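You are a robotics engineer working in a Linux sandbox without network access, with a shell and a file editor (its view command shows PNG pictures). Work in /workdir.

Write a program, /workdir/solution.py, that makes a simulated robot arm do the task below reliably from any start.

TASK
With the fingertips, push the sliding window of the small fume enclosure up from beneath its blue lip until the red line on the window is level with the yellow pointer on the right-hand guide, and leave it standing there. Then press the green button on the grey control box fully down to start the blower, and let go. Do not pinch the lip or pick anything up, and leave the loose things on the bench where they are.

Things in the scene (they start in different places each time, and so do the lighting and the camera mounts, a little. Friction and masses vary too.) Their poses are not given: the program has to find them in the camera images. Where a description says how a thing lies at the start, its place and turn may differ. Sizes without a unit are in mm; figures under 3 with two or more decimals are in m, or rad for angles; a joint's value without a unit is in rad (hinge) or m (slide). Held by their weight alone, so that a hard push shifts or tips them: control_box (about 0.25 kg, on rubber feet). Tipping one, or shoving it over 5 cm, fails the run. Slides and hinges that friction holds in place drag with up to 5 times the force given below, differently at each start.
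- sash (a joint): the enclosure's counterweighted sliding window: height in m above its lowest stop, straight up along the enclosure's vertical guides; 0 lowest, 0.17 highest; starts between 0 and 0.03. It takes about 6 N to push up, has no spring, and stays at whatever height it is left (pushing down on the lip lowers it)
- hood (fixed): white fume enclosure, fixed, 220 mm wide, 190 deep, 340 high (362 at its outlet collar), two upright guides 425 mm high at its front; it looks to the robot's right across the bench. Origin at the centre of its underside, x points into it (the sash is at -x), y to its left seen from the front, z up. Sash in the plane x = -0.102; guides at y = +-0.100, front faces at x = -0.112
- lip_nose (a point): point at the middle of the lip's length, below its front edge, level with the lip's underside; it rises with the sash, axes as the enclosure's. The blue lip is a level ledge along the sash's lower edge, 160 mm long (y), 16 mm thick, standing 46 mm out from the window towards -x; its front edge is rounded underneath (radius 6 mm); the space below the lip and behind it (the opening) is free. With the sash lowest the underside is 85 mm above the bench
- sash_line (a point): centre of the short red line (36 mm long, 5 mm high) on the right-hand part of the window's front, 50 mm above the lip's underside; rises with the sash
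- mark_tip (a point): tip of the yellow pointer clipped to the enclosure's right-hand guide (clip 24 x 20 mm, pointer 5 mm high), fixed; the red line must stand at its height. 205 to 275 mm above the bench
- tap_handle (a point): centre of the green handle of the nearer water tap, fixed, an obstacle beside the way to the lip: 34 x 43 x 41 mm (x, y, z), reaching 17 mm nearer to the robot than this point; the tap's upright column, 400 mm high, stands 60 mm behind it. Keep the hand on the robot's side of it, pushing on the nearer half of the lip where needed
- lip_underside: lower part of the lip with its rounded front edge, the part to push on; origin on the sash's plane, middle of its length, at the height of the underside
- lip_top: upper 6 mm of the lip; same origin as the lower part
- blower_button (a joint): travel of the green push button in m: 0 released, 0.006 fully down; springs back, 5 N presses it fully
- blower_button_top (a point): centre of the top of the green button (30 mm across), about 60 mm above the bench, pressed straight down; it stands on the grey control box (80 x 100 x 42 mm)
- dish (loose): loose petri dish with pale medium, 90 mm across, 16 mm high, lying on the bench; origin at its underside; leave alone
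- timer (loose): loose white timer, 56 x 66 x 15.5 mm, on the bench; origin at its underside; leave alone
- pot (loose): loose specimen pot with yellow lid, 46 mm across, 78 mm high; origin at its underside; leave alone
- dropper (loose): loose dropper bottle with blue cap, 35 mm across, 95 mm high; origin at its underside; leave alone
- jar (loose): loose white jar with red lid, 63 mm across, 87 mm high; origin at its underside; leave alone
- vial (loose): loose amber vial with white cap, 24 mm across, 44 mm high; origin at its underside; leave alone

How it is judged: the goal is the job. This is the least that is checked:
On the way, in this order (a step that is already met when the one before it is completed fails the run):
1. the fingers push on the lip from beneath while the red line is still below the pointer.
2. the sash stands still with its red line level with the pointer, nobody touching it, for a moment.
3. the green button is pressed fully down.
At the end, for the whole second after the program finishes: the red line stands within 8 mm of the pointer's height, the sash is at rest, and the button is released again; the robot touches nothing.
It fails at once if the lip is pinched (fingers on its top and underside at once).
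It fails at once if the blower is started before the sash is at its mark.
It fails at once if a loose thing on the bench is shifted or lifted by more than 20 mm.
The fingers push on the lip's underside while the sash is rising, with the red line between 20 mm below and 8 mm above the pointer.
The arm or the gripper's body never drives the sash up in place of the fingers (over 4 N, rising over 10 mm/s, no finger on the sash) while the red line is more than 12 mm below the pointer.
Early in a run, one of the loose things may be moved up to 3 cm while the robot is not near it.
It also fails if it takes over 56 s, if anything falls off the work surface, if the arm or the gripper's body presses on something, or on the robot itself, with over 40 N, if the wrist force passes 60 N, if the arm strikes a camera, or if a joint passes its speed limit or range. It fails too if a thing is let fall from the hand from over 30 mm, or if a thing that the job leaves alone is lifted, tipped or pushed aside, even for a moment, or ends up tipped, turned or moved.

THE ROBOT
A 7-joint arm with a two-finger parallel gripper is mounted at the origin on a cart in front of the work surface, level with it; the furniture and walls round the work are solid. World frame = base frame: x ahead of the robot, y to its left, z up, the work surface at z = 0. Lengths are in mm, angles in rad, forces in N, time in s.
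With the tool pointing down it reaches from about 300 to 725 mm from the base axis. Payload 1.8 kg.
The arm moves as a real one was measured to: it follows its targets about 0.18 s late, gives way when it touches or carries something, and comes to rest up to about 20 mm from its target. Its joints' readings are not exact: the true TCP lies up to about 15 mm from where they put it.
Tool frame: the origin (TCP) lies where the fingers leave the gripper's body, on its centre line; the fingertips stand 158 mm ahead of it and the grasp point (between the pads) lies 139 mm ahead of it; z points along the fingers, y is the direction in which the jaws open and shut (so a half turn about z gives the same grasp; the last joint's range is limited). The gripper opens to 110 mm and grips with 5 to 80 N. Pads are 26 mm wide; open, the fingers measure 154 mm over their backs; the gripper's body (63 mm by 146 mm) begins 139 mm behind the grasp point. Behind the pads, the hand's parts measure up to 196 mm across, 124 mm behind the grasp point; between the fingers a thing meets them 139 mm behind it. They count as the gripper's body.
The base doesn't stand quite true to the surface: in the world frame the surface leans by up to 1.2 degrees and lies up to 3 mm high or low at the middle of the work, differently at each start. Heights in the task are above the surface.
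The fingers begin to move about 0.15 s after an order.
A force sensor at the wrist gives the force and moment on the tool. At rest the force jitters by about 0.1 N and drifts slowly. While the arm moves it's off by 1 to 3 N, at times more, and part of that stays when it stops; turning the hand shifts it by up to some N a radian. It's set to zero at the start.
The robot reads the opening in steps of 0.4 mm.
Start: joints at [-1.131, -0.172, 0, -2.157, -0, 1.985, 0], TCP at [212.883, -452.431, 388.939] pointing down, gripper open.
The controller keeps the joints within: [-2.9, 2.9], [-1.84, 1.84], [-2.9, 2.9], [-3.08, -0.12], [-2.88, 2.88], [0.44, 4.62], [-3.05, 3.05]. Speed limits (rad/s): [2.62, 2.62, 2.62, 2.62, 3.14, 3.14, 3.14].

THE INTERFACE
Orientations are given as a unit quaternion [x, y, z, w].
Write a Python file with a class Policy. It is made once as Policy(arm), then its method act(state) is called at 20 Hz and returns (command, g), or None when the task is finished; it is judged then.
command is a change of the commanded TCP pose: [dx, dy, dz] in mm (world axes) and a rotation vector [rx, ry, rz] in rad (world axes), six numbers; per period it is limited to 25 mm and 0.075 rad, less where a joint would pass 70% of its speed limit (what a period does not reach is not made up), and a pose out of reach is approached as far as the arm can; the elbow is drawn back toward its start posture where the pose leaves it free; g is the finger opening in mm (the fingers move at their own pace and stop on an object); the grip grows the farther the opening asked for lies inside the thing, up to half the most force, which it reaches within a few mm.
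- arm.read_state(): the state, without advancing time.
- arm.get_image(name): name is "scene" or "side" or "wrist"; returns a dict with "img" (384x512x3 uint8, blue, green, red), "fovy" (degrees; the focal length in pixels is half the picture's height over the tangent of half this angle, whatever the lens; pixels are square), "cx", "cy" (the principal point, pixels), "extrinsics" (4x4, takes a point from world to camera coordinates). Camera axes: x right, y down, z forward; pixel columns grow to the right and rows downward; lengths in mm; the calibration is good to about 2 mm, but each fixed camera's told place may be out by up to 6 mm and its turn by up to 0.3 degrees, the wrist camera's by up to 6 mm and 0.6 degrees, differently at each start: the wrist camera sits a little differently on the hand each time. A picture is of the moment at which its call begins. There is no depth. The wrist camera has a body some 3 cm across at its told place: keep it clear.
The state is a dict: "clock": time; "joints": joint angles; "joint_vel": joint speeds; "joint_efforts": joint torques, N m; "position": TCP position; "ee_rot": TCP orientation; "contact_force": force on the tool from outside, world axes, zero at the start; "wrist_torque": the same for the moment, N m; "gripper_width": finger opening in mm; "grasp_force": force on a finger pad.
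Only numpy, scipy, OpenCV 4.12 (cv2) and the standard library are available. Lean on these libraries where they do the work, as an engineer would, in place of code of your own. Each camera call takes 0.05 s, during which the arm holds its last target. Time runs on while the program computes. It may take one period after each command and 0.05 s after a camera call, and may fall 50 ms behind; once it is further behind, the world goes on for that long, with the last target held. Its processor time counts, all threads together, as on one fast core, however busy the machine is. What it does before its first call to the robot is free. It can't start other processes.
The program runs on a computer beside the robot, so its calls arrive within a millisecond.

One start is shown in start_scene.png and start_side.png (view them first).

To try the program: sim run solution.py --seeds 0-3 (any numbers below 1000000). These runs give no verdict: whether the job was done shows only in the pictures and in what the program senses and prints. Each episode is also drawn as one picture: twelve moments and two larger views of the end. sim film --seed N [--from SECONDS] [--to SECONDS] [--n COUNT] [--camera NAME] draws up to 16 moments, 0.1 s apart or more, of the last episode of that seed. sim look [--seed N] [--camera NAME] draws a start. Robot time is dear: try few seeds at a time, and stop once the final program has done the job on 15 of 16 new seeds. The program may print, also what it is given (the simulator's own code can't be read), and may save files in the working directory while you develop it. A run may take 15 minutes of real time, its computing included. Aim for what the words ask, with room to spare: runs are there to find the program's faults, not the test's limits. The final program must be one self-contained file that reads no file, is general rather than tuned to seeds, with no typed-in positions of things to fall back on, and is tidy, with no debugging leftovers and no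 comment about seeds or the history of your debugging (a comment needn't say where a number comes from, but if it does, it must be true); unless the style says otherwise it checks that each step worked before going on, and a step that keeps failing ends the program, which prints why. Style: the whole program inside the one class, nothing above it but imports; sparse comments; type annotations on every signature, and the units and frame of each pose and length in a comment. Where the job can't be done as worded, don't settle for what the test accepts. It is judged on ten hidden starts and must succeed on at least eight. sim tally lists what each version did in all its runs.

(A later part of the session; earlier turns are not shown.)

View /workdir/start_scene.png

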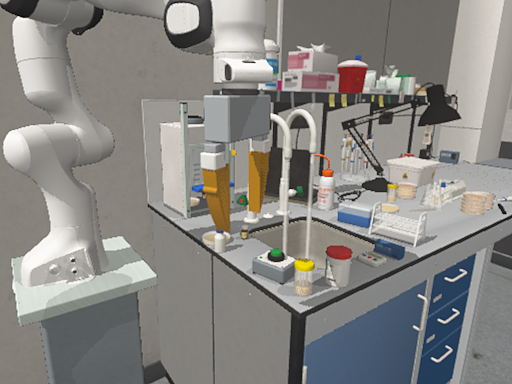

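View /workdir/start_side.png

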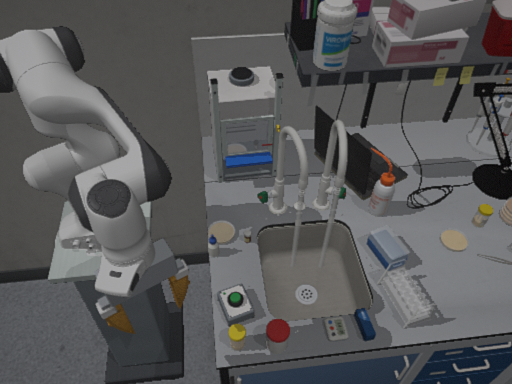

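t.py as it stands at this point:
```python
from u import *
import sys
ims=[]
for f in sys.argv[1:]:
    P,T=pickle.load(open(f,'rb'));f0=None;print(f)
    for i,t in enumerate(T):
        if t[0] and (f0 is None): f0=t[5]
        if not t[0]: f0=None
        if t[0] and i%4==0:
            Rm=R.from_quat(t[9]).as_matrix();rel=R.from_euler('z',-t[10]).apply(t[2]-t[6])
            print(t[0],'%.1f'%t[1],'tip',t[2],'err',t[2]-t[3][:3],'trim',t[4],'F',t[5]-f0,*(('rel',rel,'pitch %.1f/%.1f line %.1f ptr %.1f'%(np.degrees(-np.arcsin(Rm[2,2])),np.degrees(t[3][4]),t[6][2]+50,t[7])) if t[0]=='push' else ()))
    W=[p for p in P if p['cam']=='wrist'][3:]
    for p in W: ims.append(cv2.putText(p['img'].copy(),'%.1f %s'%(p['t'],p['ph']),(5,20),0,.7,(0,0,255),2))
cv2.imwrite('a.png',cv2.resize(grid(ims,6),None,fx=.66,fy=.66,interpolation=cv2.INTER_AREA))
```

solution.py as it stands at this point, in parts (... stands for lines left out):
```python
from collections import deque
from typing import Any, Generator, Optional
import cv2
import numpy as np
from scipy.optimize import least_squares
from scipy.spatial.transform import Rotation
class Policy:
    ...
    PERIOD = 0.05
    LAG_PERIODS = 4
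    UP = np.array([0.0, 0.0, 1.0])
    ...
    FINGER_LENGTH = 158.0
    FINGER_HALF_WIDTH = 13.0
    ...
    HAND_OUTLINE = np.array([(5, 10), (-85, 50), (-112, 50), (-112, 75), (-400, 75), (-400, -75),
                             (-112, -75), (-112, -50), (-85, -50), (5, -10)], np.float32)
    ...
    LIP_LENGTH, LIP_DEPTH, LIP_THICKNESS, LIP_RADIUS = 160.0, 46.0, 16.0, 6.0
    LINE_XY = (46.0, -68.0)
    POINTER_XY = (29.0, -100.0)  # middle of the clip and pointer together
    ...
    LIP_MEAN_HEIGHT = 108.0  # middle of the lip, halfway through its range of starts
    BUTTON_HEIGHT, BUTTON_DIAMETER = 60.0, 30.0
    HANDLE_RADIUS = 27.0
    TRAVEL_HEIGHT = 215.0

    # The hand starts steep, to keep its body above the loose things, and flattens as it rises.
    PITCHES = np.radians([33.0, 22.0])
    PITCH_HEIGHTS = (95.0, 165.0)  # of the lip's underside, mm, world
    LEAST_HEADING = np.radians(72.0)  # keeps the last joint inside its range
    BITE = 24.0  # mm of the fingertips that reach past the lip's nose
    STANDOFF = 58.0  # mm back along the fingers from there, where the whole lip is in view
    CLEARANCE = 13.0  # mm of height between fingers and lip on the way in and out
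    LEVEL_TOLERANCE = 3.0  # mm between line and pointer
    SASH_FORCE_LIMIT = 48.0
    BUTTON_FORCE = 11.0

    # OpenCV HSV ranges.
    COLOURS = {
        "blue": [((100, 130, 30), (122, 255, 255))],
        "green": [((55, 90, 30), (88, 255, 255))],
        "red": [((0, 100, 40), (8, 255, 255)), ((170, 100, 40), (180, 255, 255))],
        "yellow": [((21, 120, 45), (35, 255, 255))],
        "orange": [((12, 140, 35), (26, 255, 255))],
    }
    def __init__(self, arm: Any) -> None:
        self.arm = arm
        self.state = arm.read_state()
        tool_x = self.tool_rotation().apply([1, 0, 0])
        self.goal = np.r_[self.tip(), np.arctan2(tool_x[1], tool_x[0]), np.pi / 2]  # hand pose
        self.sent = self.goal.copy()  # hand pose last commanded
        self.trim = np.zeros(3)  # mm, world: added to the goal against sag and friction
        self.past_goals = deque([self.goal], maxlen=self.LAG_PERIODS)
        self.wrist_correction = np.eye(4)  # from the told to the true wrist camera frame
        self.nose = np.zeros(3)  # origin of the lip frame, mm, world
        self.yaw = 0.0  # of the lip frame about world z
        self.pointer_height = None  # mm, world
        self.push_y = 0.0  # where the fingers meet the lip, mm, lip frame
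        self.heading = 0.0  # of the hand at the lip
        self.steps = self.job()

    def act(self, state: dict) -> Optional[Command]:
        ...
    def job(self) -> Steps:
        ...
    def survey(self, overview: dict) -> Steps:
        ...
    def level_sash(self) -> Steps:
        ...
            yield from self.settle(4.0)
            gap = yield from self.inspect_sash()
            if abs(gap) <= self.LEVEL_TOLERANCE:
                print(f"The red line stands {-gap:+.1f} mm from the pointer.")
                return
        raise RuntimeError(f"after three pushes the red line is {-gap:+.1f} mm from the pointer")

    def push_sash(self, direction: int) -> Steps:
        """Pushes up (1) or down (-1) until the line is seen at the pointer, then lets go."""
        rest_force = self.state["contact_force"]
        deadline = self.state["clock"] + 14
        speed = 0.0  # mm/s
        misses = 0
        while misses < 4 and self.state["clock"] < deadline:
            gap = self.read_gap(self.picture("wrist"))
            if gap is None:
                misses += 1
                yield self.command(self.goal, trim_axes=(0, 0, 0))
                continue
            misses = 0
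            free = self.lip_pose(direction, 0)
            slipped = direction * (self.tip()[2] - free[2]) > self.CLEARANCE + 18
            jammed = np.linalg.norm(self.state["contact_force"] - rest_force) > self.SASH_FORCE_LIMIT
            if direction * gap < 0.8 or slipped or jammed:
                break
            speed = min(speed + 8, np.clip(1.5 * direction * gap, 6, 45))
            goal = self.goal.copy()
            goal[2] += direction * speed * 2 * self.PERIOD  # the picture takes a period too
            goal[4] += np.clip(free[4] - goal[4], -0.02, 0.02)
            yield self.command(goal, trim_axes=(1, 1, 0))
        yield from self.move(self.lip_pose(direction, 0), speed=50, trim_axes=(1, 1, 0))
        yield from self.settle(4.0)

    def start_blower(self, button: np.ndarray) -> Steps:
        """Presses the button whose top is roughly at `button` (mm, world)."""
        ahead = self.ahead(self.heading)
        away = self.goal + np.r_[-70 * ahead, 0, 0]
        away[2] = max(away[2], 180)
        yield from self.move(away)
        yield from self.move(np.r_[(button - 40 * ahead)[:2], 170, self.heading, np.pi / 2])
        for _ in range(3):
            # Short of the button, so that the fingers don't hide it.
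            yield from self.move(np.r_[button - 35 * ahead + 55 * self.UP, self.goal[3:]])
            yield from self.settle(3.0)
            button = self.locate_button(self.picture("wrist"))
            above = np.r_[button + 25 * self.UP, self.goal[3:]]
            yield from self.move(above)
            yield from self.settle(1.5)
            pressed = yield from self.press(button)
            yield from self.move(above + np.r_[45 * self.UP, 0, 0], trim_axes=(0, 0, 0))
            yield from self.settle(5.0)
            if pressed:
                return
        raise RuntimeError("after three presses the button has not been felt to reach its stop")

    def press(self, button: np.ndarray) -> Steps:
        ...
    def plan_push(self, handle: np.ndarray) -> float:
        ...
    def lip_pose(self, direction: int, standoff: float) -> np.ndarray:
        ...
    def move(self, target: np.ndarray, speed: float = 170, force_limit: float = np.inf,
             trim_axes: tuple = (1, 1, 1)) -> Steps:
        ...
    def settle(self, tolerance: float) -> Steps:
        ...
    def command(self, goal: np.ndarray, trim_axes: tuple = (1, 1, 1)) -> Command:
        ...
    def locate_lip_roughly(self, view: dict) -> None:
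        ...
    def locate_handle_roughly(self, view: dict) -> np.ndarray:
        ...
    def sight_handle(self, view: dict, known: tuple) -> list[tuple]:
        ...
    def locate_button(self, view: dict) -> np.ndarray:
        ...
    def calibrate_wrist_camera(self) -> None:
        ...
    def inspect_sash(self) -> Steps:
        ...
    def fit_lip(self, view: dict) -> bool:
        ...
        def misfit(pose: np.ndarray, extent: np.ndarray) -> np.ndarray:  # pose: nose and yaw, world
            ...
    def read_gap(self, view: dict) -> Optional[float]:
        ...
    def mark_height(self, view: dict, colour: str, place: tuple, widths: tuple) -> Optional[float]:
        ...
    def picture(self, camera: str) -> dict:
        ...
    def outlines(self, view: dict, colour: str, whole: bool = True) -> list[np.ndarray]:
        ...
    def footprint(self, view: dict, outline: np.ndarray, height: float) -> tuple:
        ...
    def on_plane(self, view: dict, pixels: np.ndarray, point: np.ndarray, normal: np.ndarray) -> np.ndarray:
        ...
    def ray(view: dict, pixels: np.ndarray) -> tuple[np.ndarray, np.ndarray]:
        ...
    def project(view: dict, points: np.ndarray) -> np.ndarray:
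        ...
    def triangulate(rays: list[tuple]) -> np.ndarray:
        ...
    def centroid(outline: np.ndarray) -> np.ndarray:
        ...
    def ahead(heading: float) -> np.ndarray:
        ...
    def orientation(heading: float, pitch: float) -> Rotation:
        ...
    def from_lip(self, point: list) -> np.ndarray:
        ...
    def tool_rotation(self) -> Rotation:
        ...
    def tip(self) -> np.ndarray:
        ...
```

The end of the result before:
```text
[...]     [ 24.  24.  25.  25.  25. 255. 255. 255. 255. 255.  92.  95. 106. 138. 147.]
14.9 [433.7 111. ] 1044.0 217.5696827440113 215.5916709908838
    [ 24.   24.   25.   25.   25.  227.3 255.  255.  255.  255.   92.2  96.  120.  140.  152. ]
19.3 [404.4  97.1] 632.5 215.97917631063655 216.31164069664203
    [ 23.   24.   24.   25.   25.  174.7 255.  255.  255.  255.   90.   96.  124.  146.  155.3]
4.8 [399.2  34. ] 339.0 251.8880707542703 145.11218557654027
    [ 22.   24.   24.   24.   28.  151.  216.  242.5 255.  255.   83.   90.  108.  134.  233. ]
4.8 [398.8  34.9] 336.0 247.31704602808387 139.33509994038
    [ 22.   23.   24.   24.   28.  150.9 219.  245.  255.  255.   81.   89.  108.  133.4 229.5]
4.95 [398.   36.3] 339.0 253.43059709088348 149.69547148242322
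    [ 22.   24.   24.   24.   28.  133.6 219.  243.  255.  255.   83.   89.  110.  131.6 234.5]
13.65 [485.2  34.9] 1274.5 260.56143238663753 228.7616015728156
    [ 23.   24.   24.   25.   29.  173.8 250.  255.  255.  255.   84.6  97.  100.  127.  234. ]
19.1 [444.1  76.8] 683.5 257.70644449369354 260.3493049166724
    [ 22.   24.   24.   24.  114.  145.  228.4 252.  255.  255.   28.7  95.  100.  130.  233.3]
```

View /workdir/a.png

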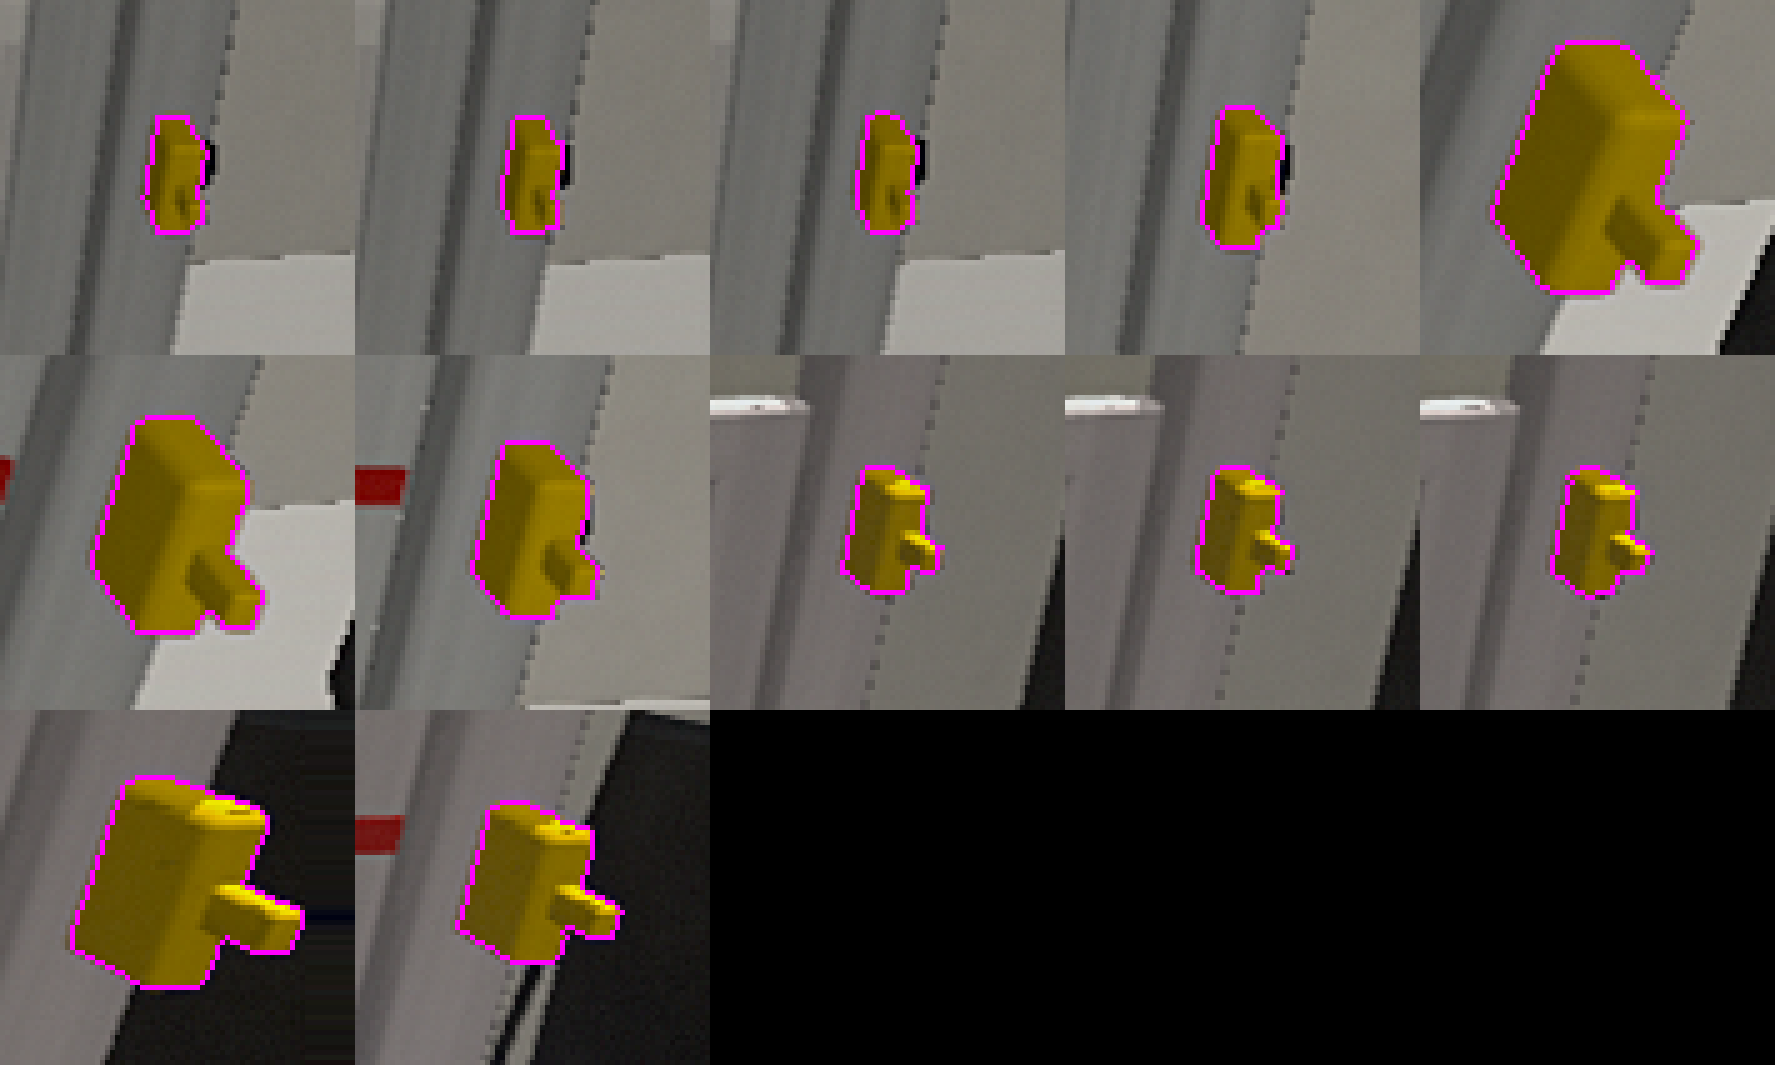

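```bash
cd /workdir; python3 - <<'E'
s=open('solution.py').read()
a=s.index('    def push_sash');b=s.index('    def start_blower')
s=s[:a]+'''    def push_sash(self, direction: int) -> Steps:
        """Pushes up (1) or down (-1) until the line is seen at the pointer, then lets go."""
        rest_force = self.state["contact_force"]
        deadline = self.state["clock"] + 16
        speed = 0.0  # mm/s
        misses = 0
        while misses < 4 and self.state["clock"] < deadline:
            gap = self.read_gap(self.picture("wrist"))
            if gap is None:
                misses += 1
                yield self.command(self.goal, trim_axes=(0, 0, 0))
                continue
            misses = 0
            free, tip = self.lip_pose(direction, 0), self.tip()
            force = self.state["contact_force"] - rest_force
            if direction * gap < 1.2:
                self.drag = abs(force[2])
                break
            slipped = direction * (tip[2] - free[2]) > self.CLEARANCE + 22
            if slipped or np.linalg.norm(force) > self.SASH_FORCE_LIMIT:
                break
            taking_up_load = abs(force[2]) < 0.6 * self.drag
            speed = min(speed + 8, np.clip(1.1 * direction * gap, 20 if taking_up_load else 5, 40))
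            goal = self.goal.copy()
            goal[2] += direction * speed * 2 * self.PERIOD  # the picture takes a period too
            goal[4] += np.clip(free[4] - goal[4], -0.02, 0.02)
            # As the wrist gives way, the tips swing out from under the lip: lean in by as much.
            lean = self.LEAN * (goal[2] - tip[2]) * self.ahead(self.heading)
            aim = free[:3] + lean + 0.8 * (free[:3] - tip)
            goal[:2] += 0.4 * (aim[:2] - goal[:2])
            yield self.command(goal, trim_axes=(0, 0, 0))
        yield from self.move(self.lip_pose(direction, 0), speed=70, trim_axes=(0, 0, 0))
        yield from self.settle(8.0)

'''+s[b:]
s=s.replace("    BITE = 24.0 ","    BITE = 28.0 ").replace("STANDOFF = 58.0","STANDOFF = 62.0")
s=s.replace("    LEVEL_TOLERANCE =","    LEAN = 0.42  # mm forwards for each mm by which the tips lag below their goal\n    LEVEL_TOLERANCE =")
s=s.replace("        self.steps = self.job()","        self.drag = 0.0  # force that moved the sash, once felt\n        self.steps = self.job()")
open('solution.py','w').write(s)
E
rm d/r*; cat solution.py dbg_tail.py > dbg.py; sim run dbg.py --seeds 0,1,3,5 2>&1 | tail -60; sed -i 's/if t\[0\] and i%4==0/if t[0]=="push" and i%5==0/' t.py; python3 t.py d/r*
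```

```text
seed 0: ran (45.1 s)
  peaks (forces smoothed over 0.04 s; joint_speed as a share of its limit): {'wrist_N': 19.19, 'joint_speed': 0.35}
  printed:
    plan handle [529.9  13.8 100. ] push_y 37.0 head 76 room 32 nose [469. 169. 100.]
    5.0 inspect [468.3 157.  101.3] yaw 81.1 ptr 249.3 gap 98.0
    plan handle [525.9   7.7 101.5] push_y 41.5 head 75 room 34 nose [468.3 157.  101.3]
    9.1 inspect [472.  155.4 104.4] yaw 81.6 ptr 249.3 gap 94.9
    20.1 inspect [471.3 155.8 197.9] yaw 81.1 ptr 251.2 gap 3.2
    31.2 inspect [471.4 155.3 199.5] yaw 81.3 ptr 251.2 gap 1.7
    The red line stands -1.7 mm from the pointer.
    press True [ 427.4 -337.7   60. ] [ 429.1 -339.5   60.1] [-2.2  2.4 11.8]
    Done: the sash is at its mark and the button has been pressed and released.
    d/r508_133.pkl q7min -2.66 q4min -2.69 cal [-0.9  0.2 -0. ]
seed 1: ran (45.45 s)
  peaks (forces smoothed over 0.04 s; joint_speed as a share of its limit): {'wrist_N': 19.11, 'joint_speed': 0.36}
  printed:
    plan handle [536.6   4.9 100. ] push_y 55.0 head 72 room 34 nose [489.2 120.2 100. ]
    5.0 inspect [488.1 120.5  94.8] yaw 93.5 ptr 259.2 gap 114.4
    plan handle [533.8   9.7  93.3] push_y 55.0 head 72 room 32 nose [488.1 120.5  94.8]
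    8.7 inspect [486.7 118.7  99.5] yaw 94.4 ptr 259.2 gap 109.8
    20.3 inspect [488.4 121.5 206.5] yaw 93.4 ptr 261.2 gap 4.7
    31.7 inspect [488.5 121.1 209.2] yaw 93.5 ptr 261.3 gap 2.2
    The red line stands -2.2 mm from the pointer.
    press True [ 408.2 -314.1   60. ] [ 410.1 -315.6   62.2] [-1.6  3.  11.9]
    Done: the sash is at its mark and the button has been pressed and released.
    d/r514_102.pkl q7min -2.67 q4min -2.68 cal [-0.7 -1.2  0. ]
seed 3: ran (33.85 s)
  peaks (forces smoothed over 0.04 s; joint_speed as a share of its limit): {'wrist_N': 18.37, 'joint_speed': 0.37}
  printed:
    plan handle [533.3   3.4 100. ] push_y 46.0 head 76 room 29 nose [474.3 108.9 100. ]
    5.0 inspect [465.4 102.2  98.4] yaw 90.5 ptr 233.0 gap 84.6
    plan handle [528.9  13.5  85.2] push_y 41.5 head 78 room 28 nose [465.4 102.2  98.4]
    8.2 inspect [469.  102.2 103.3] yaw 91.0 ptr 233.0 gap 79.7
    19.6 inspect [466.6 102.5 185.9] yaw 91.1 ptr 235.5 gap -0.4
    The red line stands +0.4 mm from the pointer.
    press True [ 398.6 -340.3   60. ] [ 399.  -341.    54.1] [-0.8  3.6 11.7]
    Done: the sash is at its mark and the button has been pressed and released.
    d/r528_105.pkl q7min -2.66 q4min -2.60 cal [-0.1 -0.2  0. ]
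seed 5: ran (34.0 s)
  peaks (forces smoothed over 0.04 s; joint_speed as a share of its limit): {'wrist_N': 10.41, 'joint_speed': 0.37}
  printed:
    plan handle [530.7  12.9 100. ] push_y 55.0 head 72 room 17 nose [507.2  94.9 100. ]
    4.9 inspect [505.5  96.4  73.6] yaw 83.6 ptr 223.7 gap 100.2
    plan handle [526.4   8.9  92.3] push_y 55.0 head 72 room 11 nose [505.5  96.4  73.6]
    9.1 inspect [510.5  98.6  81.7] yaw 84.3 ptr 223.7 gap 92.0
    19.8 inspect [509.6  98.5 170.7] yaw 83.2 ptr 230.0 gap 9.3
    28.2 inspect [509.5  98.5 176.4] yaw 83.1 ptr 230.0 gap 3.6
    32.5 inspect [509.8  98.7 176.2] yaw 83.3 ptr 229.8 gap 3.6
    Stopped: after three pushes the red line is -3.6 mm from the pointer.
    d/r506_135.pkl q7min -2.67 q4min -2.59 cal [1.2 0.3 0. ]
seed 0 drawn, picture: /workdir/pics/film_15_0.png
seed 1 drawn, picture: /workdir/pics/film_15_1.png
seed 3 drawn, picture: /workdir/pics/film_15_3.png
seed 5 drawn, picture: /workdir/pics/film_15_5.png
4 run
d/r506_135.pkl
push 11.6 tip [462.6 123.   43.2] err [  1.2  -2.2 -11.3] trim [ 8.5 -0.3 -4.4] F [-0.2 -0.2  0.2] rel [ 19.5  50.  -41.3] pitch 32.5/33.0 line 134.6 ptr 223.7
push 12.1 tip [467.2 125.2  50.3] err [  6.7  -4.7 -24.3] trim [ 8.5 -0.3 -4.4] F [-0.1  0.2  0.1] rel [ 22.1  45.7 -34.3] pitch 32.7/33.0 line 134.6 ptr 223.7
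push 12.6 tip [469.5 123.2  58. ] err [ 10.6 -11.7 -36.5] trim [ 8.5 -0.3 -4.4] F [-0.1 -1.8 -7.8] rel [ 20.4  43.2 -29.2] pitch 33.4/33.0 line 137.3 ptr 223.7
push 13.1 tip [469.8 122.6  74.6] err [ 10.3 -16.2 -39.9] trim [ 8.5 -0.3 -4.4] F [-1.4 -4.  -7.4] rel [ 19.8  42.9 -29.3] pitch 34.2/31.6 line 154.0 ptr 223.7
push 13.6 tip [470.3 122.6  87.8] err [  9.8 -20.4 -46.8] trim [ 8.5 -0.3 -4.4] F [-2.3 -4.8 -7. ] rel [ 19.8  42.4 -28.8] pitch 33.6/29.6 line 166.6 ptr 223.7
push 14.1 tip [470.6 123.6 106. ] err [  9.5 -21.8 -48.5] trim [ 8.5 -0.3 -4.4] F [-2.8 -6.3 -7.9] rel [ 20.9  42.1 -27.8] pitch 31.6/26.9 line 183.8 ptr 223.7
push 14.6 tip [470.9 124.9 124.1] err [  9.4 -21.3 -46.8] trim [ 8.5 -0.3 -4.4] F [-3.  -6.6 -7.4] rel [ 22.1  42.  -26.5] pitch 29.0/24.3 line 200.6 ptr 223.7
push 15.1 tip [470.6 125.7 137.7] err [  9.1 -19.4 -41.6] trim [ 8.5 -0.3 -4.4] F [ 1.5 -4.2 -7.5] rel [ 23.   42.4 -25.4] pitch 27.0/22.3 line 213.1 ptr 223.7
push 15.6 tip [470.6 126.3 145. ] err [  9.4 -17.  -37.7] trim [ 8.5 -0.3 -4.4] F [ 1.7 -3.8 -8. ] rel [ 23.6  42.5 -24.7] pitch 25.6/22.0 line 219.7 ptr 223.7
push 16.1 tip [470.7 126.4 147.4] err [  9.7 -16.5 -37.8] trim [ 8.5 -0.3 -4.4] F [ 0.9 -3.5 -7.9] rel [ 23.7  42.3 -24.5] pitch 25.3/22.0 line 221.9 ptr 223.7
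push 16.4 tip [470.9 126.5 149.1] err [  9.6 -13.7 -28.1] trim [ 8.5 -0.3 -4.4] F [ 0.1 -3.8 -7.9] rel [ 23.7  42.2 -23.7] pitch 25.1/22.0 line 222.8 ptr 223.7
push 16.7 tip [470.5 126.3 148.7] err [ 8.4 -6.4 -5.6] trim [ 8.5 -0.3 -4.4] F [ 1.5 -2.  -3.9] rel [ 23.5  42.6 -24.1] pitch 25.0/22.0 line 222.8 ptr 223.7
push 16.9 tip [465.3 128.5 143.9] err [2.8 1.1 6. ] trim [ 8.5 -0.3 -4.4] F [-0.5 -0.1  0.2] rel [ 25.2  47.9 -28.9] pitch 23.9/22.0 line 222.8 ptr 223.7
push 17.2 tip [463.1 127.2 128.6] err [ 0.5  0.1 -8.7] trim [ 8.1 -0.2 -2.1] F [-0.  -0.2 -1.3] rel [ 23.7  50.  -44.2] pitch 23.7/22.0 line 222.8 ptr 223.7
push 17.4 tip [464.9 126.8 126.6] err [  2.3  -0.3 -10.7] trim [ 7.4 -0.1  0.9] F [-0.5 -0.1 -0.5] rel [ 23.5  48.2 -46.2] pitch 23.6/22.0 line 222.8 ptr 223.7
push 17.7 tip [466.  127.  128.3] err [ 3.5 -0.2 -9. ] trim [5.8 0.1 3.9] F [-0.4 -0.2 -1. ] rel [ 23.8  47.1 -44.6] pitch 23.4/22.0 line 222.8 ptr 223.7
push 17.9 tip [466.  126.9 129.5] err [ 3.5 -0.3 -7.7] trim [4.1 0.1 6.9] F [-0.2 -0.3 -0.9] rel [ 23.7  47.1 -43.3] pitch 23.2/22.0 line 222.8 ptr 223.7
push 22.1 tip [461.1 129.3 134.4] err [-1.4  1.2 -3.1] trim [ 7.7 -0.5 -3. ] F [-0.   0.   0.3] rel [ 24.8  51.7 -39.2] pitch 21.7/22.0 line 223.7 ptr 230.0
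push 22.6 tip [463.8 128.2 135.9] err [  1.8  -3.2 -11.6] trim [ 7.7 -0.5 -3. ] F [-0.4 -0.2  0.1] rel [ 24.1  48.9 -37.7] pitch 21.7/22.0 line 223.7 ptr 230.0
push 23.1 tip [466.  129.3 141.3] err [  4.9  -4.  -16.2] trim [ 7.7 -0.5 -3. ] F [-0.1  0.1 -0.2] rel [ 25.4  46.9 -32.4] pitch 21.8/22.0 line 223.7 ptr 230.0
push 23.6 tip [469.4 128.9 150. ] err [ 10.8  -5.1 -17.5] trim [ 7.7 -0.5 -3. ] F [ 0.1 -0.2 -4.6] rel [ 25.4  43.5 -23.8] pitch 22.0/22.0 line 223.8 ptr 230.0
push 24.1 tip [469.2 128.6 150.1] err [ 10.6  -7.3 -22. ] trim [ 7.7 -0.5 -3. ] F [ 1.  -0.7 -6.7] rel [ 25.1  43.6 -23.9] pitch 22.3/22.0 line 224.0 ptr 230.0
push 24.6 tip [469.3 128.5 150.4] err [ 10.4  -8.9 -24.9] trim [ 7.7 -0.5 -3. ] F [ 0.3 -1.7 -7.5] rel [ 25.   43.5 -24.1] pitch 22.7/22.0 line 224.5 ptr 230.0
push 25.1 tip [469.4 128.4 152.7] err [ 10.5  -9.4 -25.3] trim [ 7.7 -0.5 -3. ] F [ 0.2 -2.  -7.4] rel [ 24.9  43.4 -24.1] pitch 22.8/22.0 line 226.7 ptr 230.0
push 25.6 tip [469.5 128.3 154.6] err [ 10.6  -9.8 -25.8] trim [ 7.7 -0.5 -3. ] F [-0.3 -2.4 -7.4] rel [ 24.8  43.3 -24.1] pitch 22.9/22.0 line 228.7 ptr 230.0
push 25.9 tip [469.5 128.2 155.6] err [ 9.3 -5.6 -8.9] trim [ 7.7 -0.5 -3. ] F [ 0.2 -1.9 -6.6] rel [ 24.7  43.3 -23.5] pitch 22.9/22.0 line 229.1 ptr 230.0
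push 26.1 tip [468.8 127.8 153.6] err [ 7.  -0.5  9.2] trim [ 7.7 -0.5 -3. ] F [-0.8  0.2  0.8] rel [ 24.2  44.  -25.4] pitch 22.9/22.0 line 229.1 ptr 230.0
push 26.4 tip [464.3 127.9 142.4] err [ 2.5 -0.2 -1.1] trim [ 6.  -0.1 -3. ] F [-0.3 -0.   0.1] rel [ 23.8  48.4 -36.7] pitch 22.7/22.0 line 229.1 ptr 230.0
push 30.5 tip [461.5 129.1 140.8] err [-0.3  0.9 -3.1] trim [ 8.  -0.1 -3.3] F [ 0.1 -0.1 -0.1] rel [ 24.6  51.4 -38.6] pitch 21.7/22.0 line 229.4 ptr 230.0
push 30.8 tip [462.4 128.7 141.3] err [ 0.6  0.5 -2.5] trim [ 7.9 -0.4 -2.4] F [ 0.1  0.  -0.2] rel [ 24.3  50.4 -38.1] pitch 21.7/22.0 line 229.4 ptr 230.0
d/r508_133.pkl
push 11.2 tip [436.8 181.4  65.2] err [ 0.4 -1.3 -8.5] trim [ 8.3  0.9 -4.8] F [-0.5  0.1  0. ] rel [ 20.6  38.6 -39.7] pitch 31.1/31.4 line 154.9 ptr 249.3
push 11.8 tip [440.  183.7  69.9] err [  4.4  -4.  -23.7] trim [ 8.3  0.9 -4.8] F [-0.  -0.6  0.1] rel [ 23.3  35.8 -34.9] pitch 31.0/31.5 line 154.8 ptr 249.3
push 12.2 tip [442.8 183.4  77.6] err [  8.9  -7.9 -36. ] trim [ 8.3  0.9 -4.8] F [ 0.3 -0.  -8.2] rel [ 23.4  32.9 -27.6] pitch 31.9/31.4 line 155.2 ptr 249.3
push 12.8 tip [442.1 180.6  81.9] err [  6.  -19.6 -51.7] trim [ 8.3  0.9 -4.8] F [ -0.7  -3.9 -12.3] rel [ 20.6  33.2 -26.7] pitch 33.7/30.9 line 158.6 ptr 249.3
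push 13.2 tip [442.6 180.4  94.2] err [  5.3 -25.3 -59.4] trim [ 8.3  0.9 -4.8] F [ -2.2  -6.3 -12.6] rel [ 20.5  32.7 -26.6] pitch 33.9/28.9 line 170.9 ptr 249.3
push 13.8 tip [442.9 180.5 105.9] err [  4.6 -30.2 -67.7] trim [ 8.3  0.9 -4.8] F [ -3.6  -8.1 -12.6] rel [ 20.6  32.4 -26.4] pitch 33.6/27.1 line 182.4 ptr 249.3
push 14.2 tip [443.2 181.4 123.1] err [  4.2 -32.2 -70.6] trim [ 8.3  0.9 -4.8] F [ -4.8 -10.  -12.8] rel [ 21.5  32.3 -25.8] pitch 31.7/24.5 line 198.8 ptr 249.3
push 14.8 tip [443.4 182.5 140. ] err [  3.8 -33.3 -73.4] trim [ 8.3  0.9 -4.8] F [ -6.1 -11.4 -12.9] rel [ 22.6  32.2 -24.9] pitch 29.5/22.0 line 214.9 ptr 249.3
push 15.2 tip [443.6 183.  155.5] err [  4.  -32.4 -71.6] trim [ 8.3  0.9 -4.8] F [ -7.  -11.8 -12.9] rel [ 23.2  32.1 -24.4] pitch 28.1/22.0 line 229.9 ptr 249.3
push 15.8 tip [443.6 182.9 167.6] err [  4.6 -30.8 -66.1] trim [ 8.3  0.9 -4.8] F [ -6.2 -11.6 -12.8] rel [ 23.   32.1 -24.2] pitch 28.0/22.0 line 241.7 ptr 249.3
push 16.2 tip [443.6 182.8 173.1] err [  5.  -29.4 -63.2] trim [ 8.3  0.9 -4.8] F [ -6.  -10.7 -12.6] rel [ 23.   32.1 -24.1] pitch 27.8/22.0 line 247.1 ptr 249.3
push 16.6 tip [443.6 182.8 175.3] err [  5.1 -27.1 -55.6] trim [ 8.3  0.9 -4.8] F [ -5.8 -10.  -12.6] rel [ 23.   32.1 -23.1] pitch 27.8/22.0 line 248.3 ptr 249.3
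push 16.9 tip [443.3 182.6 175.2] err [  5.3 -20.2 -36.5] trim [ 8.3  0.9 -4.8] F [ -1.5  -6.4 -11.8] rel [ 22.7  32.4 -23.1] pitch 27.7/22.0 line 248.3 ptr 249.3
push 17.1 tip [442.7 182.8 174.7] err [  5.3 -11.3 -13.2] trim [ 8.3  0.9 -4.8] F [ 1.1 -3.2 -4.6] rel [ 22.8  32.9 -23.6] pitch 26.7/22.0 line 248.3 ptr 249.3
push 17.4 tip [440.4 186.2 172.9] err [ 3.4 -0.8  4.2] trim [ 8.3  0.9 -4.8] F [-0.4  0.7  0.1] rel [ 25.9  35.7 -25.4] pitch 24.2/22.0 line 248.3 ptr 249.3
push 17.6 tip [437.7 186.1 158. ] err [ 0.8  1.3 -4.8] trim [ 8.2  0.9 -4.2] F [-0.1  1.  -0.7] rel [ 25.3  38.4 -40.3] pitch 23.8/22.0 line 248.3 ptr 249.3
push 17.9 tip [438.1 185.1 150.1] err [  1.2   0.3 -12.7] trim [ 7.8  0.8 -1.2] F [-0.   1.1 -0.5] rel [ 24.4  37.8 -48.2] pitch 23.8/22.0 line 248.3 ptr 249.3
push 18.1 tip [440.2 184.8 152.4] err [  3.3   0.  -10.4] trim [6.5 0.7 1.8] F [-0.1  0.8  0. ] rel [ 24.5  35.8 -45.9] pitch 23.6/22.0 line 248.3 ptr 249.3
push 18.4 tip [440.6 184.1 153.6] err [ 3.7 -0.6 -9.2] trim [4.7 0.9 4.8] F [-0.   0.5 -0. ] rel [ 23.9  35.2 -44.7] pitch 23.4/22.0 line 248.3 ptr 249.3
push 18.6 tip [441.3 183.8 156. ] err [ 4.4 -0.9 -6.8] trim [2.7 1.3 7.8] F [-0.3  0.9 -0.4] rel [ 23.6  34.5 -42.3] pitch 23.2/22.0 line 248.3 ptr 249.3
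push 22.4 tip [437.7 185.9 162.7] err [ 1.1 -1.6 -8.1] trim [ 8.4  1.2 -3. ] F [ 0.1  0.1 -0.3] rel [ 24.5  37.9 -35.9] pitch 21.8/22.0 line 248.6 ptr 251.2
push 22.9 tip [439.2 187.6 165.3] err [  3.4  -2.1 -15.5] trim [ 8.4  1.2 -3. ] F [ 0.2  0.2 -0.4] rel [ 26.5  36.6 -33.2] pitch 21.8/22.0 line 248.5 ptr 251.2
push 23.4 tip [442.8 188.  175.4] err [  9.   -1.9 -15.4] trim [ 8.4  1.2 -3. ] F [-0.8  0.4 -4.5] rel [ 27.4  33.2 -23.2] pitch 21.7/22.0 line 248.6 ptr 251.2
push 23.9 tip [442.6 187.9 175.3] err [  8.8  -4.9 -25.5] trim [ 8.4  1.2 -3. ] F [ 0.1 -0.3 -6.7] rel [ 27.3  33.3 -23.5] pitch 22.2/22.0 line 248.8 ptr 251.2
push 24.4 tip [442.7 187.5 175.1] err [  8.2  -8.  -29.7] trim [ 8.4  1.2 -3. ] F [ 0.2 -1.8 -9. ] rel [ 26.9  33.2 -23.9] pitch 23.3/22.0 line 249.0 ptr 251.2
push 24.9 tip [442.7 187.4 175. ] err [  8.   -9.4 -32.3] trim [ 8.4  1.2 -3. ] F [-0.5 -2.6 -9.4] rel [ 26.8  33.1 -24. ] pitch 23.6/22.0 line 249.0 ptr 251.2
push 25.4 tip [442.8 187.3 174.9] err [  7.8 -10.7 -34.9] trim [ 8.4  1.2 -3. ] F [ -0.6  -3.4 -10.1] rel [ 26.7  33.1 -24.2] pitch 23.9/22.0 line 249.1 ptr 251.2
push 25.9 tip [442.8 187.2 174.8] err [  7.5 -11.9 -37.5] trim [ 8.4  1.2 -3. ] F [ -0.9  -4.2 -10.4] rel [ 26.6  33.  -24.3] pitch 24.3/22.0 line 249.1 ptr 251.2
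push 26.4 tip [442.8 187.  174.8] err [  7.3 -13.1 -40. ] trim [ 8.4  1.2 -3. ] F [ -1.   -4.8 -11.2] rel [ 26.5  33.  -24.4] pitch 24.6/22.0 line 249.2 ptr 251.2
push 26.9 tip [442.8 186.9 174.7] err [  7.  -14.4 -42.6] trim [ 8.4  1.2 -3. ] F [ -1.2  -5.3 -12.1] rel [ 26.4  33.  -24.5] pitch 24.9/22.0 line 249.2 ptr 251.2
push 27.4 tip [442.8 186.8 174.7] err [  6.8 -15.6 -45.1] trim [ 8.4  1.2 -3. ] F [ -1.   -5.5 -12.9] rel [ 26.3  33.  -24.6] pitch 25.2/22.0 line 249.3 ptr 251.2
push 27.9 tip [442.9 186.8 175.8] err [  6.7 -15.5 -43.3] trim [ 8.4  1.2 -3. ] F [ -1.5  -6.  -13. ] rel [ 26.2  32.9 -24.3] pitch 25.3/22.0 line 250.1 ptr 251.2
push 28.1 tip [442.7 186.6 176. ] err [  6.4  -9.9 -24.4] trim [ 8.4  1.2 -3. ] F [  1.   -3.7 -12.1] rel [ 26.   33.1 -24.1] pitch 25.3/22.0 line 250.1 ptr 251.2
push 28.4 tip [442.6 186.3 175. ] err [ 6.3 -2.9 -1.4] trim [ 8.4  1.2 -3. ] F [ 0.2 -1.8 -1.9] rel [ 25.7  33.1 -25.1] pitch 25.1/22.0 line 250.1 ptr 251.2
push 28.6 tip [441.  186.2 168.8] err [4.7 0.7 4.2] trim [ 8.4  1.2 -3. ] F [ 0.8 -0.1  0.2] rel [ 25.4  34.6 -31.3] pitch 23.9/22.0 line 250.1 ptr 251.2
push 28.9 tip [437.3 185.4 154.1] err [  1.   -0.1 -10.4] trim [ 7.2  1.5 -0.3] F [ 0.  -0.5 -0.7] rel [ 24.   38.2 -46. ] pitch 23.8/22.0 line 250.1 ptr 251.2
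push 29.1 tip [438.2 185.8 154.7] err [ 1.9  0.3 -9.9] trim [6.6 1.4 2.7] F [ 0.4 -0.8 -0.2] rel [ 24.5  37.4 -45.4] pitch 23.7/22.0 line 250.1 ptr 251.2
push 29.4 tip [439.4 185.9 156.3] err [ 3.   0.4 -8.3] trim [5.3 1.2 5.7] F [ 0.1 -0.4 -0.3] rel [ 24.8  36.2 -43.8] pitch 23.5/22.0 line 250.1 ptr 251.2
d/r514_102.pkl
push 11.0 tip [437.7 134.1  60.4] err [ 0.5 -0.8 -8.1] trim [ 8.4 -0.2 -4.5] F [ 0.2 -0.  -0.1] rel [ 19.1  47.6 -40.1] pitch 31.9/32.1 line 150.4 ptr 259.2
push 11.5 tip [441.2 135.   64.5] err [  4.3  -5.8 -24. ] trim [ 8.4 -0.2 -4.5] F [-0.1 -0.1 -0.4] rel [ 19.7  44.1 -35.9] pitch 31.9/32.2 line 150.4 ptr 259.2
push 12.0 tip [445.3 133.1  73.3] err [ 10.6 -12.6 -35.2] trim [ 8.4 -0.2 -4.5] F [ 0.  -4.2 -6.5] rel [ 17.5  40.2 -27.5] pitch 32.6/32.1 line 150.8 ptr 259.2
push 12.5 tip [445.6 130.2  77.6] err [  9.7 -24.1 -50.9] trim [ 8.4 -0.2 -4.5] F [  1.3  -3.8 -13.8] rel [ 14.5  40.1 -24.6] pitch 34.6/31.9 line 152.2 ptr 259.2
push 13.0 tip [446.2 130.   90.2] err [  9.1 -29.8 -58.4] trim [ 8.4 -0.2 -4.5] F [ -0.1  -6.8 -13.8] rel [ 14.4  39.5 -24.7] pitch 35.1/29.9 line 164.9 ptr 259.2
push 13.5 tip [446.7 130.3 101.7] err [  8.5 -34.4 -66.8] trim [ 8.4 -0.2 -4.5] F [ -1.8  -7.6 -14.2] rel [ 14.6  38.9 -24.6] pitch 34.7/28.1 line 176.4 ptr 259.2
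push 14.0 tip [447.3 131.3 119.3] err [  8.5 -35.9 -69.2] trim [ 8.4 -0.2 -4.5] F [ -2.5  -9.6 -14.3] rel [ 15.6  38.3 -24. ] pitch 32.7/25.4 line 193.4 ptr 259.2
push 14.5 tip [447.8 132.6 136.6] err [  8.5 -36.6 -71.9] trim [ 8.4 -0.2 -4.5] F [ -3.9  -9.9 -15.1] rel [ 16.8  37.7 -23.3] pitch 30.3/22.8 line 209.9 ptr 259.2
push 15.0 tip [448.3 133.7 154. ] err [  8.8 -36.5 -74. ] trim [ 8.4 -0.2 -4.5] F [ -4.  -11.9 -14.1] rel [ 17.8  37.1 -22.6] pitch 28.2/22.0 line 226.6 ptr 259.2
push 15.5 tip [448.7 133.7 171.3] err [  9.8 -35.3 -68.9] trim [ 8.4 -0.2 -4.5] F [ -4.6 -11.9 -14.5] rel [ 17.8  36.7 -22.5] pitch 28.2/22.0 line 243.8 ptr 259.2
push 16.0 tip [448.9 133.6 181.8] err [ 10.9 -33.  -63.2] trim [ 8.4 -0.2 -4.5] F [ -3.7 -10.9 -14.1] rel [ 17.7  36.6 -22.3] pitch 28.0/22.0 line 254.1 ptr 259.2
push 16.5 tip [448.9 133.6 186. ] err [ 11.3 -31.8 -60.6] trim [ 8.4 -0.2 -4.5] F [ -2.8  -9.7 -14.3] rel [ 17.7  36.5 -22.3] pitch 27.8/22.0 line 258.2 ptr 259.2
push 16.8 tip [448.9 133.6 187.1] err [ 11.2 -27.3 -47.3] trim [ 8.4 -0.2 -4.5] F [ -2.3  -8.8 -14. ] rel [ 17.7  36.6 -21.1] pitch 27.7/22.0 line 258.2 ptr 259.2
push 17.1 tip [448.1 133.3 186.5] err [ 10.2 -19.2 -25.8] trim [ 8.4 -0.2 -4.5] F [ 3.  -5.4 -9.4] rel [ 17.5  37.4 -21.7] pitch 27.5/22.0 line 258.2 ptr 259.2
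push 17.3 tip [446.6 134.2 185.4] err [ 8.6 -9.6 -3.7] trim [ 8.4 -0.2 -4.5] F [ 1.8 -3.4 -2.8] rel [ 18.5  38.7 -22.8] pitch 25.8/22.0 line 258.2 ptr 259.2
push 17.6 tip [440.4 138.8 177.3] err [2.3 0.6 3.1] trim [ 8.4 -0.2 -4.5] F [-0.2  0.3 -0.7] rel [ 23.5  44.6 -30.9] pitch 23.9/22.0 line 258.2 ptr 259.2
push 17.8 tip [439.2 137.5 162.7] err [  1.   -0.1 -10. ] trim [ 8.  -0.  -2.7] F [-0.3 -0.4 -0.4] rel [ 22.3  45.9 -45.6] pitch 23.8/22.0 line 258.2 ptr 259.2
push 18.1 tip [440.6 137.3 161. ] err [  2.5  -0.3 -11.7] trim [7.2 0.1 0.3] F [-0.2 -0.2 -0.1] rel [ 22.   44.5 -47.2] pitch 23.7/22.0 line 258.2 ptr 259.2
push 18.3 tip [441.6 137.3 162.8] err [ 3.5 -0.3 -9.9] trim [5.5 0.2 3.3] F [-0.  -0.6 -0.1] rel [ 22.   43.5 -45.4] pitch 23.5/22.0 line 258.2 ptr 259.2
push 18.6 tip [441.7 136.8 164.3] err [ 3.6 -0.8 -8.4] trim [3.8 0.5 6.3] F [-0.5 -0.6 -0.1] rel [ 21.5  43.5 -44. ] pitch 23.3/22.0 line 258.2 ptr 259.2
push 22.6 tip [439.7 142.6 169.6] err [-1.2 -0.5 -9.8] trim [ 3.8  1.9 -4.1] F [-0.  0. -0.] rel [ 24.   47.4 -38. ] pitch 21.7/22.0 line 257.6 ptr 261.2
push 23.1 tip [441.  143.7 173.5] err [ -0.3  -1.8 -15.9] trim [ 3.8  1.9 -4.1] F [-0.2  0.5 -0.2] rel [ 25.  46. -34.] pitch 21.7/22.0 line 257.5 ptr 261.2
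push 23.6 tip [444.  143.8 182.1] err [  4.6  -1.9 -17.3] trim [ 3.8  1.9 -4.1] F [-0.4  0.2 -3.3] rel [ 24.9  43.1 -25.5] pitch 21.8/22.0 line 257.6 ptr 261.2
push 24.1 tip [444.  143.6 182.2] err [  4.3  -5.5 -27.2] trim [ 3.8  1.9 -4.1] F [-0.3 -0.3 -7. ] rel [ 24.7  43.  -25.6] pitch 22.3/22.0 line 257.8 ptr 261.2
push 24.6 tip [444.1 143.1 181.8] err [  3.5  -9.2 -33. ] trim [ 3.8  1.9 -4.1] F [ -0.4  -1.7 -10. ] rel [ 24.2  43.  -26.2] pitch 23.4/22.0 line 258.1 ptr 261.2
push 25.1 tip [444.2 142.9 181.7] err [  3.2 -10.9 -35.7] trim [ 3.8  1.9 -4.1] F [ -0.8  -2.9 -10.4] rel [ 24.   42.9 -26.5] pitch 23.8/22.0 line 258.1 ptr 261.2
push 25.6 tip [444.2 142.8 181.5] err [  2.9 -12.2 -38.3] trim [ 3.8  1.9 -4.1] F [ -1.   -3.8 -11.1] rel [ 23.9  42.9 -26.7] pitch 24.2/22.0 line 258.2 ptr 261.2
push 26.1 tip [444.2 142.7 181.4] err [  2.6 -13.6 -41. ] trim [ 3.8  1.9 -4.1] F [ -0.9  -4.2 -11.6] rel [ 23.7  42.9 -26.9] pitch 24.6/22.0 line 258.3 ptr 261.2
push 26.6 tip [444.2 142.5 181.3] err [  2.3 -14.8 -43.5] trim [ 3.8  1.9 -4.1] F [ -1.3  -4.8 -12.6] rel [ 23.6  42.9 -27.1] pitch 24.8/22.0 line 258.4 ptr 261.2
push 27.1 tip [444.2 142.4 181.2] err [  2.  -16.1 -46.1] trim [ 3.8  1.9 -4.1] F [ -1.5  -5.  -13.2] rel [ 23.5  42.9 -27.2] pitch 25.1/22.0 line 258.4 ptr 261.2
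push 27.6 tip [444.2 142.3 181.1] err [  1.7 -17.4 -48.7] trim [ 3.8  1.9 -4.1] F [ -1.6  -5.7 -14.2] rel [ 23.4  42.9 -27.4] pitch 25.4/22.0 line 258.5 ptr 261.2
push 28.1 tip [444.3 142.2 182.4] err [  1.5 -18.2 -49.9] trim [ 3.8  1.9 -4.1] F [ -1.8  -6.  -14.1] rel [ 23.3  42.8 -27.4] pitch 25.6/22.0 line 259.9 ptr 261.2
push 28.4 tip [444.3 142.1 183.6] err [  2.1 -14.6 -37.9] trim [ 3.8  1.9 -4.1] F [ -1.   -5.9 -13.7] rel [ 23.2  42.8 -26.8] pitch 25.6/22.0 line 260.3 ptr 261.2
push 28.6 tip [443.9 141.7 183. ] err [  2.8  -7.5 -15.8] trim [ 3.8  1.9 -4.1] F [ 2.1 -2.1 -7.9] rel [ 22.8  43.3 -27.4] pitch 25.5/22.0 line 260.3 ptr 261.2
push 28.9 tip [443.7 141.9 181.9] err [ 3.6 -0.8  2.9] trim [ 3.8  1.9 -4.1] F [ 0.4 -0.   0.2] rel [ 23.   43.5 -28.4] pitch 24.6/22.0 line 260.3 ptr 261.2
push 29.1 tip [440.1 141.8 170.1] err [ 0.2  0.6 -4.7] trim [ 3.7  2.  -3. ] F [ 0.   0.3 -0.3] rel [ 23.2  47.  -40.2] pitch 23.8/22.0 line 260.3 ptr 261.2
push 29.4 tip [437.5 142.4 162.6] err [ -2.3   1.1 -12.2] trim [4.5 1.6 0. ] F [-0.4  0.4 -0.1] rel [ 23.9  49.6 -47.8] pitch 23.7/22.0 line 260.3 ptr 261.2
push 29.6 tip [439.8 142.2 165.1] err [-0.1  0.9 -9.7] trim [5.  1.1 3. ] F [0.1 0.1 0.1] rel [ 23.5  47.3 -45.2] pitch 23.6/22.0 line 260.3 ptr 261.2
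d/r528_105.pkl
push 10.7 tip [430.6 121.7  64.7] err [-1.3 -0.1 -4.6] trim [ 7.7 -0.2 -4. ] F [ 0.6 -0.  -0.6] rel [ 20.1  38.  -40.1] pitch 31.3/31.5 line 154.8 ptr 233.0
push 11.2 tip [433.6 121.8  66.3] err [  2.2  -6.3 -22.2] trim [ 7.7 -0.2 -4. ] F [ 0.7  0.3 -0.5] rel [ 20.1  35.1 -38.5] pitch 31.4/31.5 line 154.8 ptr 233.0
push 11.7 tip [438.7 122.6  76.3] err [ 10.3  -9.1 -32.2] trim [ 7.7 -0.2 -4. ] F [ 1.2 -1.2 -8.9] rel [ 20.9  29.9 -28.8] pitch 32.1/31.4 line 155.1 ptr 233.0
push 12.2 tip [438.3 120.   79.1] err [  8.9 -20.  -49.4] trim [ 7.7 -0.2 -4. ] F [  1.5  -3.5 -14.9] rel [ 18.3  30.3 -27.4] pitch 33.3/31.2 line 156.6 ptr 233.0
push 12.7 tip [438.5 119.6  90.7] err [  8.  -26.5 -57.8] trim [ 7.7 -0.2 -4. ] F [ -0.3  -5.1 -14.9] rel [ 17.9  30.2 -27.6] pitch 34.1/29.3 line 168.3 ptr 233.0
push 13.2 tip [438.5 120.  103.2] err [  7.  -31.  -65.3] trim [ 7.7 -0.2 -4. ] F [ -2.   -7.6 -15.1] rel [ 18.3  30.1 -27.4] pitch 33.6/27.4 line 180.6 ptr 233.0
push 13.7 tip [438.2 121.  120.7] err [  5.9 -32.5 -67.7] trim [ 7.7 -0.2 -4. ] F [ -1.9  -8.8 -15. ] rel [ 19.3  30.4 -26.8] pitch 31.6/24.8 line 197.5 ptr 233.0
push 14.2 tip [437.8 122.  137. ] err [  4.8 -32.5 -66.3] trim [ 7.7 -0.2 -4. ] F [  0.2  -8.7 -15.3] rel [ 20.3  30.8 -26. ] pitch 29.5/22.3 line 213.1 ptr 239.2
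push 14.7 tip [437.8 122.7 148.4] err [  4.5 -31.3 -65.4] trim [ 7.7 -0.2 -4. ] F [ -2.3  -9.4 -15. ] rel [ 21.   30.8 -25.5] pitch 27.9/22.0 line 223.9 ptr 239.1
push 15.2 tip [437.9 122.9 156.8] err [  4.9 -30.  -62.4] trim [ 7.7 -0.2 -4. ] F [ -3.7 -10.  -14.7] rel [ 21.2  30.7 -25.3] pitch 27.5/22.0 line 232.2 ptr 239.0
push 15.7 tip [437.7 122.8 161.3] err [  4.9 -29.1 -60.6] trim [ 7.7 -0.2 -4. ] F [ -2.8  -9.5 -14.9] rel [ 21.1  30.9 -25.3] pitch 27.4/22.0 line 236.6 ptr 238.9
push 16.1 tip [437.7 122.8 163.4] err [  4.9 -27.7 -55.9] trim [ 7.7 -0.2 -4. ] F [ -3.2  -9.4 -14.9] rel [ 21.1  30.9 -24.5] pitch 27.4/22.0 line 238.0 ptr 238.9
push 16.4 tip [437.6 122.6 163.6] err [  5.  -21.1 -38.1] trim [ 7.7 -0.2 -4. ] F [ -2.3  -7.7 -14.4] rel [ 21.   31.  -24.4] pitch 27.4/22.0 line 238.0 ptr 238.9
push 16.6 tip [436.9 122.6 162.8] err [  4.6 -12.3 -15.4] trim [ 7.7 -0.2 -4. ] F [ 1.6 -4.3 -6.7] rel [ 20.9  31.7 -25.2] pitch 26.8/22.0 line 238.0 ptr 238.9
push 16.9 tip [435.9 124.5 161.4] err [ 3.9 -2.9  2.9] trim [ 7.7 -0.2 -4. ] F [ 0.5  0.2 -0.5] rel [ 22.8  32.7 -26.6] pitch 24.7/22.0 line 238.0 ptr 238.9
push 17.1 tip [432.7 126.8 148.7] err [ 0.7  1.7 -3.8] trim [ 7.6 -0.3 -3.4] F [ 0.8  0.7 -1. ] rel [ 25.2  35.9 -39.3] pitch 23.8/22.0 line 238.0 ptr 238.9
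push 17.4 tip [433.2 125.4 140.9] err [  1.2   0.3 -11.5] trim [ 7.3 -0.7 -0.4] F [ 0.4  0.1 -0.9] rel [ 23.8  35.4 -47.1] pitch 23.6/22.0 line 238.0 ptr 238.9
push 17.6 tip [435.3 124.  143.3] err [ 3.3 -1.1 -9.2] trim [ 6.  -0.4  2.6] F [ 0.9 -0.1 -0.5] rel [ 22.4  33.3 -44.7] pitch 23.4/22.0 line 238.0 ptr 238.9
push 17.9 tip [435.4 123.6 144.7] err [ 3.4 -1.5 -7.7] trim [4.2 0.3 5.6] F [ 0.5  0.1 -0.5] rel [ 21.9  33.2 -43.2] pitch 23.2/22.0 line 238.0 ptr 238.9
```

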